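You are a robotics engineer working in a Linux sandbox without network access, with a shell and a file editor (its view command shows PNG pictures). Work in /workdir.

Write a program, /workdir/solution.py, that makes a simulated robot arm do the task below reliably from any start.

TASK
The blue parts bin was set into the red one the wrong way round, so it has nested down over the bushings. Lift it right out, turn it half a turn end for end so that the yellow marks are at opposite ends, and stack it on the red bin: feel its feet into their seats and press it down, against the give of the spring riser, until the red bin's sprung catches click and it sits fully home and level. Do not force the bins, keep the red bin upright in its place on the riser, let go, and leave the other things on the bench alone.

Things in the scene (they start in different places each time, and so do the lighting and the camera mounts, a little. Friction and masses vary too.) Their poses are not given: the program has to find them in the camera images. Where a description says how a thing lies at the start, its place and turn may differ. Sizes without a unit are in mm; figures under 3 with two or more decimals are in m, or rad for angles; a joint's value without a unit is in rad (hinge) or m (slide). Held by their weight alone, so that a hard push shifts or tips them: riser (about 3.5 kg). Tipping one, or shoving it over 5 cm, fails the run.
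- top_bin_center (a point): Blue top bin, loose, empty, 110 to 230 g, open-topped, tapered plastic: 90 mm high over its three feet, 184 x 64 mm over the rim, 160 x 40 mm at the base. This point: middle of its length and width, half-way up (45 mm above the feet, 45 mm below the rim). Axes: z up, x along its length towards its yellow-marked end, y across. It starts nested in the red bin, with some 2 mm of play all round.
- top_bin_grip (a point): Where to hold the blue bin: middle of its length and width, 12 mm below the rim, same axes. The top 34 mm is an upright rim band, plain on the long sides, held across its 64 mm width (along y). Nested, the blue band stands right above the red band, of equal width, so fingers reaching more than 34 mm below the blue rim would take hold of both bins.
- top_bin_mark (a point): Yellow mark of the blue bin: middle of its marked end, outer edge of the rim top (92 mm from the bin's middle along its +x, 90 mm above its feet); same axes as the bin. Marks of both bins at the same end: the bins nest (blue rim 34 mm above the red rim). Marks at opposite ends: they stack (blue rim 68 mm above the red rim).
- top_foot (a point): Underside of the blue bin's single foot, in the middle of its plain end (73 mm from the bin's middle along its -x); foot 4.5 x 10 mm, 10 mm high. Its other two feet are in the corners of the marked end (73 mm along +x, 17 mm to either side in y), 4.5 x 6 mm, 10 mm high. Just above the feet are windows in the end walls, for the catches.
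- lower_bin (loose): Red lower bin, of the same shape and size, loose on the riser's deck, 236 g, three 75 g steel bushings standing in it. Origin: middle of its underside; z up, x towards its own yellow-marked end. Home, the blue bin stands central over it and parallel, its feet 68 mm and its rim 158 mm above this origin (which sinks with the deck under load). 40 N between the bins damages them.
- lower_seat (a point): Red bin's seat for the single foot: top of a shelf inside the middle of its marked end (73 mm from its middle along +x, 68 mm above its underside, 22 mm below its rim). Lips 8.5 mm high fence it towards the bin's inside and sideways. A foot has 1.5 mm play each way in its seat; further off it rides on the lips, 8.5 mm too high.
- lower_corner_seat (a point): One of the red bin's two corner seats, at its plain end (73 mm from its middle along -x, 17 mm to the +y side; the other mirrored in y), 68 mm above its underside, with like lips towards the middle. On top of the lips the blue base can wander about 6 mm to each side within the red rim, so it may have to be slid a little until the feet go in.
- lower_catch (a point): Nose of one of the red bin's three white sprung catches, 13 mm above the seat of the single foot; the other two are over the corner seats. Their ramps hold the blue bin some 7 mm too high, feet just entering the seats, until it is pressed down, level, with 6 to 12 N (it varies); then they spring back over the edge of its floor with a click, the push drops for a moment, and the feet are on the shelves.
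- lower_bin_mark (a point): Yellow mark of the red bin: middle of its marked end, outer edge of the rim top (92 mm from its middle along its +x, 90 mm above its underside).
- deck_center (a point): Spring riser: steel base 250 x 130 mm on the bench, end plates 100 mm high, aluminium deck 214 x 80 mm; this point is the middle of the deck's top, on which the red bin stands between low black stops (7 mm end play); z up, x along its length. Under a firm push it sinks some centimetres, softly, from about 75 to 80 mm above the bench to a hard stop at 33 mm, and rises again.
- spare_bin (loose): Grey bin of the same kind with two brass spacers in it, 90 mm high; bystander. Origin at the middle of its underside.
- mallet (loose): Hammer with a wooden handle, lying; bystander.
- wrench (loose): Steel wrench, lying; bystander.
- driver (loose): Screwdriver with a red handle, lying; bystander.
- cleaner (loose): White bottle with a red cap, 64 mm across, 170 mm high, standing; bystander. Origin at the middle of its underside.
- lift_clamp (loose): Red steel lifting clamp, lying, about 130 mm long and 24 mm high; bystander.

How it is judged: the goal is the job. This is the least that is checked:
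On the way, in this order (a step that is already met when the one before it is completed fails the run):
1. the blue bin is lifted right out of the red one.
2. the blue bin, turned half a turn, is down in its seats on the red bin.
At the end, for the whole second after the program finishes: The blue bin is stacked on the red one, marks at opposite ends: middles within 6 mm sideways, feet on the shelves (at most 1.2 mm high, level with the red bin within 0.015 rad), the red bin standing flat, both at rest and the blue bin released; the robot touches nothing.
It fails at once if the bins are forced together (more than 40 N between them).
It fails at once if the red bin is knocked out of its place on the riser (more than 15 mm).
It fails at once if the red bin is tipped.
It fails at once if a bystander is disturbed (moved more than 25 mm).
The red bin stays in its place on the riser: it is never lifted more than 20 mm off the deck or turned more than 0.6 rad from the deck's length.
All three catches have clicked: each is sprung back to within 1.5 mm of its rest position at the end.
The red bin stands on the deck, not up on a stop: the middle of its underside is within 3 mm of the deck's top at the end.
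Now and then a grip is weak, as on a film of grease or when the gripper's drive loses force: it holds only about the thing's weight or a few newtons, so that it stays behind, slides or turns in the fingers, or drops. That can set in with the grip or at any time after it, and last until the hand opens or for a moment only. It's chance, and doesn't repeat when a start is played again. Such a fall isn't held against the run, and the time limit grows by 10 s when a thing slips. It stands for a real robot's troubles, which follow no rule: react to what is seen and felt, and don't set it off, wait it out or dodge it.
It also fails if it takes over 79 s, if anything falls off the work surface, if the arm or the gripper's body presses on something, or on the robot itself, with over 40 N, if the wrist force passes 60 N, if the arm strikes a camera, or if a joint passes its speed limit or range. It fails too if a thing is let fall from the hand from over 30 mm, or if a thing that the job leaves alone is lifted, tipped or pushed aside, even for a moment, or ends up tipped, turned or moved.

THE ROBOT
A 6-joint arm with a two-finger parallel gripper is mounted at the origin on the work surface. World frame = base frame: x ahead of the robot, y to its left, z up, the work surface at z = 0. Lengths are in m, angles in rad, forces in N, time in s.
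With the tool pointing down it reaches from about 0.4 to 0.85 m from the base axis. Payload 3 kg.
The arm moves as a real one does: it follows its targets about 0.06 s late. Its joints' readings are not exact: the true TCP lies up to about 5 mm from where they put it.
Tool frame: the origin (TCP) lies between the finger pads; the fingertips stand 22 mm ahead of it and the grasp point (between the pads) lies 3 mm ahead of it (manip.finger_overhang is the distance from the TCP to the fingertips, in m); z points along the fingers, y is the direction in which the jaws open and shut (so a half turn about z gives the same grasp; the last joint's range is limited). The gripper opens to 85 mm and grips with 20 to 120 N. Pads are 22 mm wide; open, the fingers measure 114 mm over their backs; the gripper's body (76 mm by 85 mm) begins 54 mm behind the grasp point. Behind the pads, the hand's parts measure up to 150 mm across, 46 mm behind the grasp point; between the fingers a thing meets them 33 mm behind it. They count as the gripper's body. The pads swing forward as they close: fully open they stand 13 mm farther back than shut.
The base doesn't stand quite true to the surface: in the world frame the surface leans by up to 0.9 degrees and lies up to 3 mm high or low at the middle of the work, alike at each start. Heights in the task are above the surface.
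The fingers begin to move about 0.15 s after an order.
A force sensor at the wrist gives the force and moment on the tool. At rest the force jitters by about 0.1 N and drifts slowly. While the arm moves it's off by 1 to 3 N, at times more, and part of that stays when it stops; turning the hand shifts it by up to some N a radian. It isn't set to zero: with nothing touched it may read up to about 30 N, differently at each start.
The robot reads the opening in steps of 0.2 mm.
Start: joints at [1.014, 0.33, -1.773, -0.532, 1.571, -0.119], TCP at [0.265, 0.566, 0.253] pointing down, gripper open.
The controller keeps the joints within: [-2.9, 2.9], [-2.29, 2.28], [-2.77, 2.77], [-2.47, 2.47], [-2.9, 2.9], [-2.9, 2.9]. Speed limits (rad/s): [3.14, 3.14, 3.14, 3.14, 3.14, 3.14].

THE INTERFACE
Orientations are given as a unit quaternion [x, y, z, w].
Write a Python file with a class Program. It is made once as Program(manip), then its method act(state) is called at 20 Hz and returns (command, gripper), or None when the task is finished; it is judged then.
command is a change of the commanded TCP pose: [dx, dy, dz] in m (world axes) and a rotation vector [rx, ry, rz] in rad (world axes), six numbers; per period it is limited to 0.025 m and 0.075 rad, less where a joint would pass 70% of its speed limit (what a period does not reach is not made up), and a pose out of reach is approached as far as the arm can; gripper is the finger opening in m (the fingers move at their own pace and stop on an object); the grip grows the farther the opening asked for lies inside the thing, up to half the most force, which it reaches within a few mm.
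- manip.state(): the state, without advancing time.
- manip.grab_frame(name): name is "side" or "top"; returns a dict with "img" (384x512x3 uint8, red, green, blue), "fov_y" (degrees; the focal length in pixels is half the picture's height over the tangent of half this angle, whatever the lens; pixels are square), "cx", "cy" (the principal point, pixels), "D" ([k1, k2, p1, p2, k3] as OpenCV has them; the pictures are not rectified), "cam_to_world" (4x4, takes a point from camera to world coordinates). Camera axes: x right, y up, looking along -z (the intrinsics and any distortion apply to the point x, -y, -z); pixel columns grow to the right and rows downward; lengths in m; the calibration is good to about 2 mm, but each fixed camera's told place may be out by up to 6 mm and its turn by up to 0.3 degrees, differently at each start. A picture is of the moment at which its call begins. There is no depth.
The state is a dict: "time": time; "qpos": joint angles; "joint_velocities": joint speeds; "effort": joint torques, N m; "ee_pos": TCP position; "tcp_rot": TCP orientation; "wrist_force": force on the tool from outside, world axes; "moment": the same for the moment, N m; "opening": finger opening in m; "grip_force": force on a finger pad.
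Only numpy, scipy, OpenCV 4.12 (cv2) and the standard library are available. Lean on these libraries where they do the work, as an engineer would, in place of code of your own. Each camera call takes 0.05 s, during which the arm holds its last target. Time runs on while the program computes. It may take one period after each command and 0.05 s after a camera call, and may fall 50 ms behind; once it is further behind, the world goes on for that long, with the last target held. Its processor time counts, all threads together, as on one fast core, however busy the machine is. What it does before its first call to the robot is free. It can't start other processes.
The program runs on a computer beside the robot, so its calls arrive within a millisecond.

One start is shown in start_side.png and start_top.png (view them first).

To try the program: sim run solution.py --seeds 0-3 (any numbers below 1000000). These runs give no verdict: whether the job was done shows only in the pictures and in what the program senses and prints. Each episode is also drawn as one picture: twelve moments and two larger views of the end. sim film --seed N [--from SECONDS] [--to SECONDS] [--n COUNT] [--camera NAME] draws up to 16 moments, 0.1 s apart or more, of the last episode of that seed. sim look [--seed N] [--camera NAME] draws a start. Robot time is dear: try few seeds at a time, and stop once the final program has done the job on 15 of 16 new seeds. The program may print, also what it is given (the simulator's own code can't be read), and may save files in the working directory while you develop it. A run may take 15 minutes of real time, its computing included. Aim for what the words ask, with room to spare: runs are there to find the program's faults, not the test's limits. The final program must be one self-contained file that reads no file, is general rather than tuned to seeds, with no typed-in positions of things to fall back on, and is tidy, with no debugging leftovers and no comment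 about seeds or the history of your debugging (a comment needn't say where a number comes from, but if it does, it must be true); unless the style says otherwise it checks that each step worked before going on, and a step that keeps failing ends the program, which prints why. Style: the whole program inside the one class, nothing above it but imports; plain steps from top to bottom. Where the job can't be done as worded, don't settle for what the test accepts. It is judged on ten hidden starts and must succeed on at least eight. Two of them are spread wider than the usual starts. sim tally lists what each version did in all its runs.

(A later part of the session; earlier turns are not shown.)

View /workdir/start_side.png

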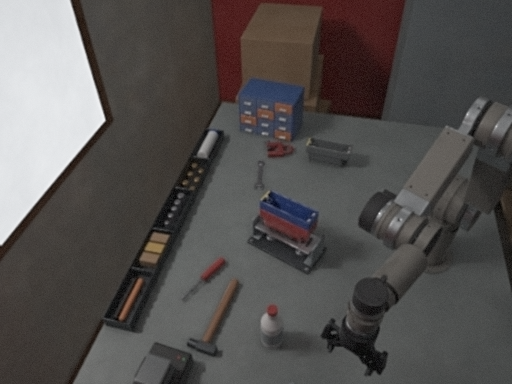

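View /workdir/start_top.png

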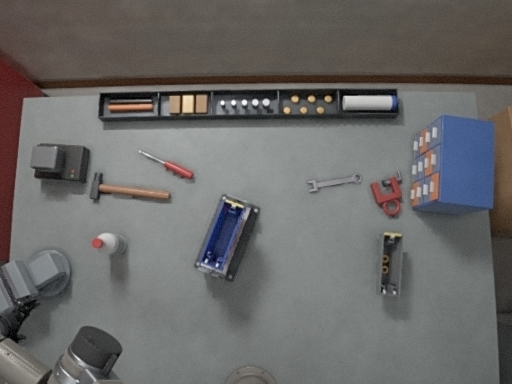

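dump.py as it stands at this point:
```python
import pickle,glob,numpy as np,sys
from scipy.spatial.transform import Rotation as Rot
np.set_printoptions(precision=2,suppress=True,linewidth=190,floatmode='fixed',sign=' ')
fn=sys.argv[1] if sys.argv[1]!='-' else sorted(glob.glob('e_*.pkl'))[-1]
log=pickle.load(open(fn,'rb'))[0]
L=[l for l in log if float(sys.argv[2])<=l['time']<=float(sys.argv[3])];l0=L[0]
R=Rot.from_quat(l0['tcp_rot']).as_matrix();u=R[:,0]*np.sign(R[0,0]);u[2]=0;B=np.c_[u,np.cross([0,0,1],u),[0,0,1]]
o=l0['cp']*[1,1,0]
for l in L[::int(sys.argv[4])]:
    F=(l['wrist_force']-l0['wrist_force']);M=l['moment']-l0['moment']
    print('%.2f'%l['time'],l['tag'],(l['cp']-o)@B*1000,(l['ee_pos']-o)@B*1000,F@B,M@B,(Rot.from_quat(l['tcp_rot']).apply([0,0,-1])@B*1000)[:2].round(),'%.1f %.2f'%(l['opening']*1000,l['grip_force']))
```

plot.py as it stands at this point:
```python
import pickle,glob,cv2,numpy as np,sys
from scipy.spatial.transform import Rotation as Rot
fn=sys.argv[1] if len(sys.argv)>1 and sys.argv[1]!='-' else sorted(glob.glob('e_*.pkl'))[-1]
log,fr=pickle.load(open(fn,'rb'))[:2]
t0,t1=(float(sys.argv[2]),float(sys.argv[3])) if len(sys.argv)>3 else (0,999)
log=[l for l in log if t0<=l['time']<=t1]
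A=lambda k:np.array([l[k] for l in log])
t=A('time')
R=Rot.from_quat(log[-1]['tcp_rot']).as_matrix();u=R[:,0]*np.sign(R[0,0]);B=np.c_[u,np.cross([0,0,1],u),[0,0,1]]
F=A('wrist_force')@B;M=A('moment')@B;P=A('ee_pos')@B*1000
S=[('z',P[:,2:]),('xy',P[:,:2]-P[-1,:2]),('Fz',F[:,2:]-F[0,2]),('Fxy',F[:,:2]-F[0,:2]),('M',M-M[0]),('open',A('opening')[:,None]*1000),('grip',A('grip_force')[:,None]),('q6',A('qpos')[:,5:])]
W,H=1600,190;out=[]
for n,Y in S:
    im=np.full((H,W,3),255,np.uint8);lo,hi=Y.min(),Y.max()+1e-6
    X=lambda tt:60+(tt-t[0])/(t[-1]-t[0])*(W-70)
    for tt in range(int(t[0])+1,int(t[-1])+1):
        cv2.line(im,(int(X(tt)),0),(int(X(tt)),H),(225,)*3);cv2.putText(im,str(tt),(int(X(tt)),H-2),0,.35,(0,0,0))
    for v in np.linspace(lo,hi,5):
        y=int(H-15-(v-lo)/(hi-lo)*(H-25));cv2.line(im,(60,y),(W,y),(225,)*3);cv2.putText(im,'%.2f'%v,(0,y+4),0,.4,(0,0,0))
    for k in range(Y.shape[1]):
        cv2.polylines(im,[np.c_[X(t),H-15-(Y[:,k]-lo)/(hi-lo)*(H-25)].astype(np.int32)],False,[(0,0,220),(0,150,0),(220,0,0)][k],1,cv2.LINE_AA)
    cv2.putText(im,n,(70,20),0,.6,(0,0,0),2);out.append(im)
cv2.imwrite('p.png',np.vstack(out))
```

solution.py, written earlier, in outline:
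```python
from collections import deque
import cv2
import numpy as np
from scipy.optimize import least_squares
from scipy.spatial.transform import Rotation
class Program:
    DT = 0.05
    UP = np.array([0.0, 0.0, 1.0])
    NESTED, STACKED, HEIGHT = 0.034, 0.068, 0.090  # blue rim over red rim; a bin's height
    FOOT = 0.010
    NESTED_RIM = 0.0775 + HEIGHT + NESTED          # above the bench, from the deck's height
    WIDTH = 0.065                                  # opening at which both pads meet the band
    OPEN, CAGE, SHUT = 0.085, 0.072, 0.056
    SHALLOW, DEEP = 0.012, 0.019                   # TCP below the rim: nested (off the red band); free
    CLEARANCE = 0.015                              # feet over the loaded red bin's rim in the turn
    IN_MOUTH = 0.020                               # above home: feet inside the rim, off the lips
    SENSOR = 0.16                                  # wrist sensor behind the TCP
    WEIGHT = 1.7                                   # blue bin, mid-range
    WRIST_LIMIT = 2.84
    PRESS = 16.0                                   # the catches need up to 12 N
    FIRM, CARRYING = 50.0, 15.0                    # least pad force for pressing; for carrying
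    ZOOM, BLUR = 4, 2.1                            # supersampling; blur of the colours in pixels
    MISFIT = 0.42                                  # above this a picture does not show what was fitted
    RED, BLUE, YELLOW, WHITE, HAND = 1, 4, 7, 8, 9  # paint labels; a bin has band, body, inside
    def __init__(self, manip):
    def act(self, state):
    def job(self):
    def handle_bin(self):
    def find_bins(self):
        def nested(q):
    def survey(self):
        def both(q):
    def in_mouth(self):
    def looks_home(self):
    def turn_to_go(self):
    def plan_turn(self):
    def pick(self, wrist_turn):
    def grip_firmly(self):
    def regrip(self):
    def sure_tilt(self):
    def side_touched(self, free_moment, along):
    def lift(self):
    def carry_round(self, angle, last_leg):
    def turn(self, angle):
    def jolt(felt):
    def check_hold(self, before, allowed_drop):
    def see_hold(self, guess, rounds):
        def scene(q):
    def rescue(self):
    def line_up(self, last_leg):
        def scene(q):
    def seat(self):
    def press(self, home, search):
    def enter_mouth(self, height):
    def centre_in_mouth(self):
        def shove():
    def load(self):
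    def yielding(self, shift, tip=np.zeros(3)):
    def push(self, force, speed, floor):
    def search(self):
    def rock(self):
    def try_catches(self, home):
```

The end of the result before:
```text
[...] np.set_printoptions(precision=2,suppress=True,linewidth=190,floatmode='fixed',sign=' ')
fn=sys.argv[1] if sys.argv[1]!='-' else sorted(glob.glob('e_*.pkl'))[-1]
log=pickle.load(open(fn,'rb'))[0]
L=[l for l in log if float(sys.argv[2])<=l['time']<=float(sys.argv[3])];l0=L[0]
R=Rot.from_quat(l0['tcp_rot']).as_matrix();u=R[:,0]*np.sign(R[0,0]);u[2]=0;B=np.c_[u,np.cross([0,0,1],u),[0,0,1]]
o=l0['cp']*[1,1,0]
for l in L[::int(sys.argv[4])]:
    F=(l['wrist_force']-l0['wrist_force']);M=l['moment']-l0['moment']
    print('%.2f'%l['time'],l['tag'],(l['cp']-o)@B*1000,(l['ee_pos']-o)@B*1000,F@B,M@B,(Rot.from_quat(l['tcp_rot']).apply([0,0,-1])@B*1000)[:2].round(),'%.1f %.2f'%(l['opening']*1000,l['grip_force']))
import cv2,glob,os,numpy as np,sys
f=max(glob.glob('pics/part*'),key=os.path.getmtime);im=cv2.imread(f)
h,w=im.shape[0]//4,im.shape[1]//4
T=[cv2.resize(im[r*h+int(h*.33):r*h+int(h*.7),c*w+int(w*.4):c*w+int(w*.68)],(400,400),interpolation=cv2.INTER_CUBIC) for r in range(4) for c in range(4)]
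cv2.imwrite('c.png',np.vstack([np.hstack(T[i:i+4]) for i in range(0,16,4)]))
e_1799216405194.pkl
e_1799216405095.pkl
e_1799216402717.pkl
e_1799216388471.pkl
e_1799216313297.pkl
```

```bash
cd /workdir && cat > endz.py <<'E'
import pickle,glob,sys,cv2,numpy as np
from solution import Program
P=Program(None)
rows=[]
for fn in sorted(glob.glob('e_*.pkl'))[-int(sys.argv[1]):]:
    log,fr,fits=pickle.load(open(fn,'rb'))
    sc=fits[-1][3]; print(fn,log[-1]['time'],sc[0][:3])
    row=[]
    for idx,n in((0,'top'),(-2,'top'),(1,'side'),(-1,'side')):
        v=fr[idx][1][n]
        c=P.project(v,sc[0][:3]-[0,0,.06])[0].astype(int);w=np.r_[c-48,c+48]
        row.append(cv2.convertScaleAbs(cv2.resize(v['img'][w[1]:w[3],w[0]:w[2],::-1],None,fx=4,fy=4,interpolation=cv2.INTER_CUBIC),alpha=1.5))
    rows.append(np.hstack(row))
cv2.imwrite('c.png',np.vstack(rows))
E
python3 endz.py 4
```

View /workdir/c.png

```text
e_1799216388471.pkl 30.4167 [0.55017852 0.05534089 0.2343488 ]
e_1799216402717.pkl 35.775 [ 0.50355186 -0.1472174   0.23578961]
e_1799216405095.pkl 46.9083 [0.5658448  0.04453747 0.23906848]
e_1799216405194.pkl 46.4833 [0.58667789 0.07608928 0.23605285]
```

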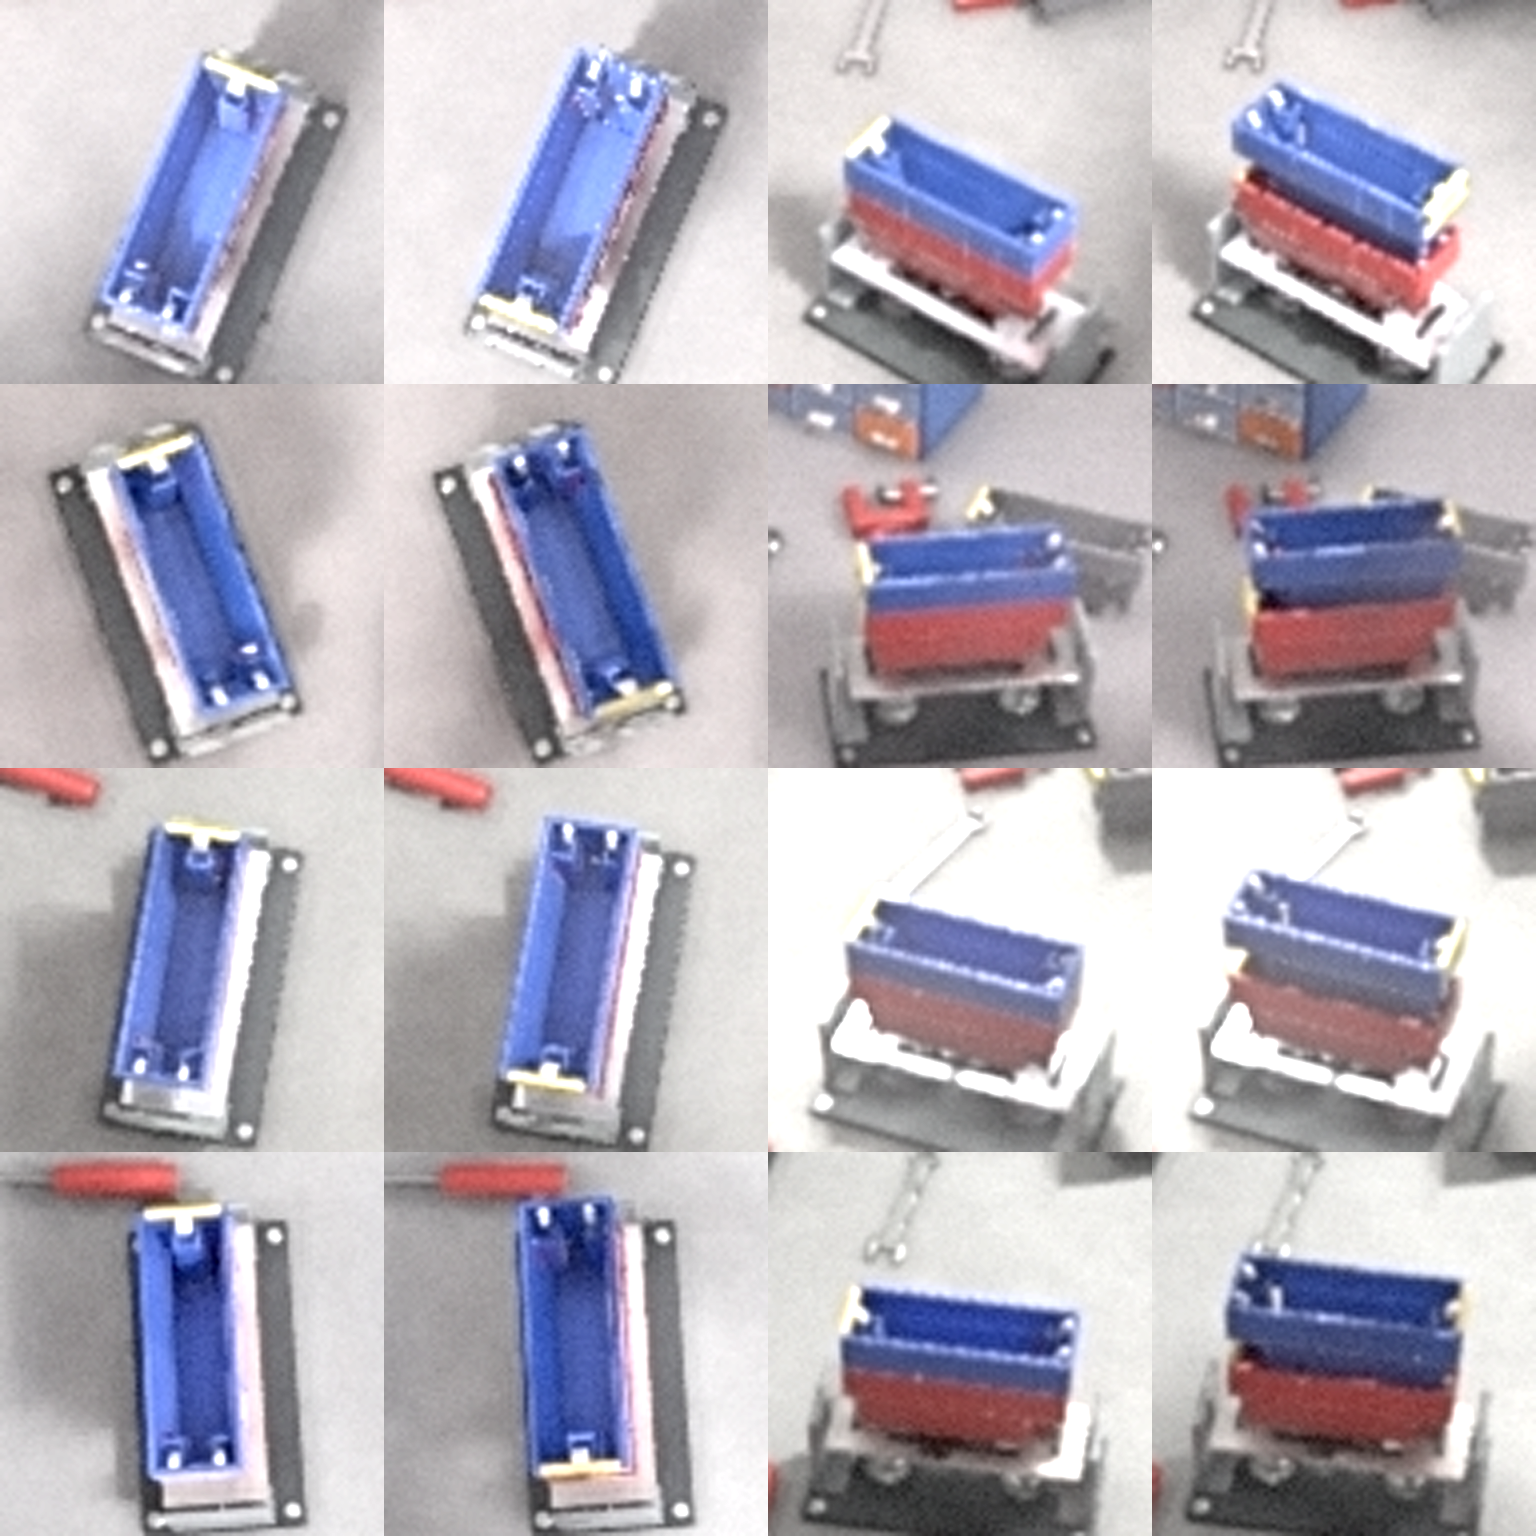

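```bash
cd /workdir && python3 dump.py e_1799216402717.pkl 19.3 32.5 4; python3 plot.py e_1799216402717.pkl 18 33
```

View /workdir/p.png

```text
19.32 seat [   0.00    0.00  248.50] [   0.02    0.11  252.85] [ 0.00  0.00  0.00] [ 0.00  0.00  0.00] [-1.00  3.00] 62.8 65.92
19.52 seat [   0.00    0.00  248.24] [   0.02    0.11  249.29] [-0.48 -1.36 -0.37] [-0.03 -0.03 -0.00] [ 1.00  1.00] 62.8 65.92
19.73 centre_in_mouth [ -0.00  -0.53 248.24] [   0.01    0.12  248.94] [-0.11 -1.18 -0.66] [-0.03 -0.03  0.01] [ 1.00  0.00] 62.8 65.92
19.93 centre_in_mouth [ -0.00  -2.67 248.24] [ -0.69  -0.69 247.50] [ 0.03 -1.62 -0.22] [-0.01 -0.04 -0.01] [ 3.00 -1.00] 62.8 65.92
20.12 centre_in_mouth [ -0.00  -4.80 248.24] [ -1.42  -2.15 246.18] [ 0.13 -0.94 -0.61] [ 0.01 -0.10 -0.01] [ 5.00 -3.00] 62.8 65.98
20.32 centre_in_mouth [ -0.00  -6.93 248.24] [ -0.44  -5.34 247.96] [ 0.02 -1.44 -0.95] [-0.02 -0.02  0.00] [ 2.00 -1.00] 62.8 65.94
20.52 centre_in_mouth [ -0.00  -9.07 248.24] [  0.02  -7.91 248.76] [-0.24 -1.76 -0.61] [-0.02 -0.03  0.00] [ 1.00  1.00] 62.8 65.94
20.73 centre_in_mouth [ -0.00  -7.97 248.24] [  0.17  -9.45 248.99] [-0.07 -0.63 -0.46] [ 0.13 -0.03 -0.02] [ 1.00  1.00] 62.8 65.93
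20.93 centre_in_mouth [ -0.00  -5.79 248.24] [  0.17  -9.46 248.99] [-0.15 -0.75 -0.63] [ 0.10 -0.02 -0.03] [ 1.00  1.00] 62.8 65.93
21.12 centre_in_mouth [ -0.00  -3.61 248.24] [ -0.37  -8.01 248.94] [-0.50 -1.00 -0.38] [-0.01 -0.01  0.01] [ 1.00  1.00] 62.8 65.93
21.32 centre_in_mouth [ -0.00  -1.43 248.24] [ -0.14  -3.78 248.95] [ 0.07 -2.03 -0.74] [-0.05 -0.04 -0.01] [ 1.00  1.00] 62.8 65.93
21.52 centre_in_mouth [   0.00    0.75  248.24] [  0.04  -0.62 248.90] [-0.20 -1.36 -1.00] [-0.04 -0.03  0.01] [ 1.00  0.00] 62.8 65.93
21.73 centre_in_mouth [   0.00    2.93  248.24] [   0.03    1.90  248.79] [-0.36 -1.93 -0.98] [-0.05 -0.03 -0.01] [ 2.00  0.00] 62.8 65.93
21.93 centre_in_mouth [   0.00    5.11  248.24] [   0.14    4.36  248.70] [-0.63 -1.34 -0.99] [-0.02 -0.02 -0.00] [ 1.00 -1.00] 62.8 65.93
22.12 centre_in_mouth [   0.00    6.44  248.24] [   0.08    6.59  248.62] [-0.89 -2.01 -0.54] [-0.17 -0.03  0.05] [ 1.00 -1.00] 62.8 65.85
22.32 centre_in_mouth [   0.00    1.22  248.24] [   0.07    7.00  248.61] [-0.85 -1.98 -0.70] [-0.17 -0.02  0.04] [ 1.00 -1.00] 62.8 65.84
22.52 centre_in_mouth [ -0.00  -1.24 248.24] [   0.72    2.97  249.00] [ 0.22 -1.67 -0.04] [-0.04 -0.02 -0.00] [ 1.00 -0.00] 62.8 65.88
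22.73 centre_in_mouth [ -0.00  -1.24 248.24] [   0.44    0.34  248.87] [-0.32 -0.84 -0.61] [-0.03 -0.02 -0.01] [ 1.00 -0.00] 62.8 65.88
22.93 centre_in_mouth [ -0.00  -1.24 248.24] [  0.24  -0.62 248.81] [-0.29 -1.01 -0.34] [-0.01 -0.03  0.01] [ 1.00 -0.00] 62.8 65.88
23.12 centre_in_mouth [ -0.00  -1.24 245.04] [  0.17  -0.87 247.32] [-0.62 -0.72 -1.83] [ 0.02  0.01 -0.01] [ 2.00 -2.00] 62.8 65.90
23.32 centre_in_mouth [ -0.00  -1.24 241.84] [  1.63  -2.41 246.60] [-0.21 -1.34 -0.45] [-0.03 -0.04  0.00] [-2.00  3.00] 62.8 65.88
23.52 centre_in_mouth [ -0.00  -1.24 238.64] [  0.73  -1.51 241.72] [ 0.41 -1.40 -0.56] [-0.02 -0.08 -0.00] [-0.00  1.00] 62.8 65.88
23.73 centre_in_mouth [  0.12  -1.28 235.44] [  0.58  -1.34 238.25] [ 1.79 -1.31  2.14] [-0.02 -0.32  0.00] [-0.00  0.00] 62.8 66.04
23.93 centre_in_mouth [  0.17  -1.28 232.24] [  0.54  -1.30 234.81] [ 0.77 -0.82  3.32] [-0.03 -0.36  0.01] [ 0.00 -0.00] 62.8 66.18
24.12 centre_in_mouth [  0.23  -1.30 229.04] [  0.42  -1.20 231.32] [ 0.33 -1.42  3.49] [ 0.01 -0.11 -0.00] [ 1.00 -1.00] 62.8 66.28
24.32 centre_in_mouth [  0.23  -1.30 225.84] [  0.42  -1.20 228.12] [-0.48 -0.66  3.90] [-0.00 -0.05  0.02] [ 1.00 -1.00] 62.8 66.39
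24.52 centre_in_mouth [  0.21  -1.30 222.64] [  0.40  -1.18 224.89] [-0.04 -1.46  4.51] [-0.03 -0.09  0.01] [ 1.00 -1.00] 62.8 66.44
24.73 centre_in_mouth [  0.26  -1.32 219.44] [  0.32  -1.07 221.51] [ 1.94 -1.16  1.18] [-0.06 -0.40 -0.00] [ 1.00 -1.00] 62.8 65.88
24.93 centre_in_mouth [  0.14  -1.23 216.24] [  0.25  -1.18 218.46] [-1.25  0.64  6.70] [ 0.43  0.21 -0.03] [ 1.00  0.00] 62.8 66.30
25.12 centre_in_mouth [  0.05  -1.18 213.04] [  0.25  -1.18 215.44] [-1.14 -0.16  7.89] [ 0.34  0.14 -0.02] [ 1.00  0.00] 62.8 66.48
25.32 centre_in_mouth [ -0.04  -1.14 209.84] [  0.27  -1.21 212.42] [-1.52 -0.01  8.83] [ 0.31  0.14 -0.01] [ 0.00  1.00] 62.8 66.70
25.52 centre_in_mouth [ -0.10  -1.12 206.64] [  0.30  -1.23 209.38] [-0.65 -0.27  9.93] [ 0.30  0.05  0.00] [-0.00  1.00] 62.8 67.26
25.73 centre_in_mouth [ -0.06  -1.05 203.44] [  0.33  -1.25 206.27] [-0.54  0.16  9.88] [ 0.33 -0.02 -0.01] [-0.00  1.00] 62.8 70.25
25.93 centre_in_mouth [ -0.04  -1.00 200.24] [  0.35  -1.28 203.13] [  0.01   0.54  10.61] [ 0.37 -0.05 -0.01] [-1.00  1.00] 62.8 74.33
26.12 centre_in_mouth [  0.01  -0.83 197.04] [  0.36  -1.28 199.99] [-0.65  1.15 11.01] [ 0.38 -0.04 -0.00] [-1.00  2.00] 62.8 78.80
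26.32 centre_in_mouth [  0.05  -0.71 193.84] [  0.35  -1.27 196.85] [  0.18   0.26  11.58] [ 0.42 -0.05 -0.01] [-1.00  2.00] 62.8 83.71
26.52 centre_in_mouth [  0.10  -0.57 190.64] [  0.36  -1.27 193.72] [-0.48  0.39 12.43] [ 0.45 -0.04 -0.00] [-1.00  2.00] 62.8 88.94
26.73 centre_in_mouth [  0.17  -0.36 187.44] [  0.36  -1.27 190.59] [-0.25  1.46 12.97] [ 0.48 -0.03  0.01] [-1.00  2.00] 62.8 94.47
26.93 centre_in_mouth [  0.21  -0.22 185.84] [  0.35  -1.26 188.23] [-0.21  0.76 13.21] [ 0.49 -0.04 -0.01] [-1.00  2.00] 62.8 97.16
27.12 centre_in_mouth [  0.27  -0.05 184.24] [  0.33  -1.24 186.66] [-0.09  0.92 13.19] [ 0.47 -0.07 -0.01] [-1.00  2.00] 62.8 99.15
27.32 centre_in_mouth [   0.32    0.08  182.64] [  0.31  -1.22 185.10] [  0.16   0.10  13.34] [ 0.44 -0.08  0.01] [-1.00  2.00] 62.8 101.87
27.52 centre_in_mouth [   0.36    0.21  181.04] [  0.32  -1.23 183.56] [-0.40  0.84 13.57] [ 0.48 -0.04 -0.01] [-1.00  2.00] 62.8 104.25
27.73 centre_in_mouth [   0.41    0.39  179.44] [  0.31  -1.22 182.03] [-0.50  0.94 14.12] [ 0.52 -0.03 -0.01] [-2.00  2.00] 62.8 105.10
27.93 centre_in_mouth [   0.46    0.54  177.84] [  0.31  -1.22 180.50] [-0.36  0.79 15.48] [ 0.56 -0.04 -0.02] [-2.00  3.00] 62.8 105.05
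28.12 rock [   0.50    0.10  177.04] [  0.30  -1.21 179.02] [  0.22   0.31  15.87] [ 0.48 -0.11 -0.01] [-2.00  3.00] 62.8 105.13
28.32 rock [  0.81  -0.65 177.03] [ -0.29  -0.41 177.77] [ 3.60 -5.49 15.33] [-1.26 -1.03 -0.01] [ 2.00 -3.00] 62.8 105.37
28.52 rock [  1.07  -0.43 177.04] [ -0.21  -0.77 177.87] [ 1.75 -4.67 15.32] [-1.01 -0.71 -0.03] [ 2.00 -5.00] 62.8 105.29
28.73 rock [   0.96    0.79  177.04] [  0.45  -1.61 178.36] [-2.65  3.27 14.88] [ 1.29  0.50  0.04] [-2.00  0.00] 62.8 105.11
28.93 rock [   1.22    1.90  177.03] [ -0.01  -1.32 178.61] [  0.67   2.38  15.29] [ 1.24 -0.08  0.13] [-3.00 13.00] 62.8 105.08
29.12 rock [   1.37    1.71  177.04] [  0.04  -1.03 178.61] [  0.33   2.16  15.13] [ 1.12 -0.06  0.14] [-3.00 15.00] 62.8 105.09
29.32 try_catches [   1.50    1.28  177.39] [ -0.69  -0.36 177.27] [ 4.24 -4.24 16.17] [-0.88 -1.37  0.01] [ 3.00  9.00] 62.8 105.41
29.52 try_catches [   1.50    1.28  180.14] [ -0.77  -0.18 176.87] [ 3.12 -5.83 17.13] [-1.30 -1.30  0.00] [ 5.00  7.00] 62.8 105.41
29.73 try_catches [   1.50    1.28  185.36] [ -1.31   0.36 178.54] [ 2.79 -4.71 12.68] [-0.99 -1.40 -0.04] [ 9.00  3.00] 62.8 105.47
29.93 try_catches [   1.50    1.28  192.52] [ -1.57   0.64 184.08] [ 1.59 -4.25  9.24] [-0.73 -1.31 -0.04] [ 10.00   2.00] 62.8 104.93
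30.12 try_catches [   1.50    1.28  200.87] [ -1.79   1.06 191.10] [ 0.45 -3.24  4.58] [-0.60 -1.11 -0.16] [11.00 -0.00] 62.8 104.34
30.32 try_catches [   1.50    1.28  209.56] [ -1.00   1.02 201.82] [-1.70 -1.66  0.36] [-0.28 -0.02 -0.06] [ 9.00 -2.00] 62.8 103.58
30.52 try_catches [   1.50    1.28  216.35] [ -0.05   0.86 212.44] [-0.68 -1.62 -3.58] [-0.02 -0.01  0.02] [ 5.00 -2.00] 62.8 102.94
30.73 try_catches [   1.50    1.28  216.35] [   0.69    0.39  216.76] [-0.95 -0.87 -0.61] [ 0.04 -0.07  0.03] [ 2.00  0.00] 62.8 103.18
30.93 try_catches [   1.50    1.28  217.55] [   1.35    0.97  217.10] [-0.29 -2.28 -1.33] [-0.26 -0.14 -0.03] [ 1.00  1.00] 62.8 103.24
31.12 try_catches [   1.50    1.28  219.94] [   1.46    1.43  219.14] [-0.05 -1.53 -2.26] [-0.27 -0.24 -0.08] [ 2.00 -0.00] 62.8 103.23
31.32 try_catches [   1.50    1.28  221.13] [   1.51    1.51  221.45] [ 0.18 -1.23 -2.26] [-0.16 -0.16 -0.04] [ 2.00 -0.00] 62.8 103.05
31.52 try_catches [   1.50    1.28  221.13] [   1.68    1.62  221.68] [-0.32 -0.91 -2.48] [-0.08 -0.11 -0.03] [ 1.00 -1.00] 62.8 103.04
31.73 set_down [   1.50    1.28  221.13] [   1.71    1.63  221.69] [-0.45 -1.37 -2.15] [-0.12 -0.09 -0.03] [ 1.00 -1.00] 62.8 103.02
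31.93 set_down [   1.50    1.28  218.93] [   1.71    1.64  221.68] [-0.59 -1.17 -1.92] [-0.14 -0.11 -0.04] [ 1.00 -1.00] 62.8 103.02
32.12 set_down [   1.50    1.28  215.98] [   2.96    0.40  222.66] [-0.73 -0.84 -1.44] [ 0.19  0.31  0.01] [-4.00  4.00] 62.8 103.07
32.33 let_go [   1.50    1.28  213.78] [   2.91    0.44  218.18] [ 0.96 -2.45  2.68] [-0.43 -0.18  0.01] [-3.00  3.00] 62.8 103.73
```

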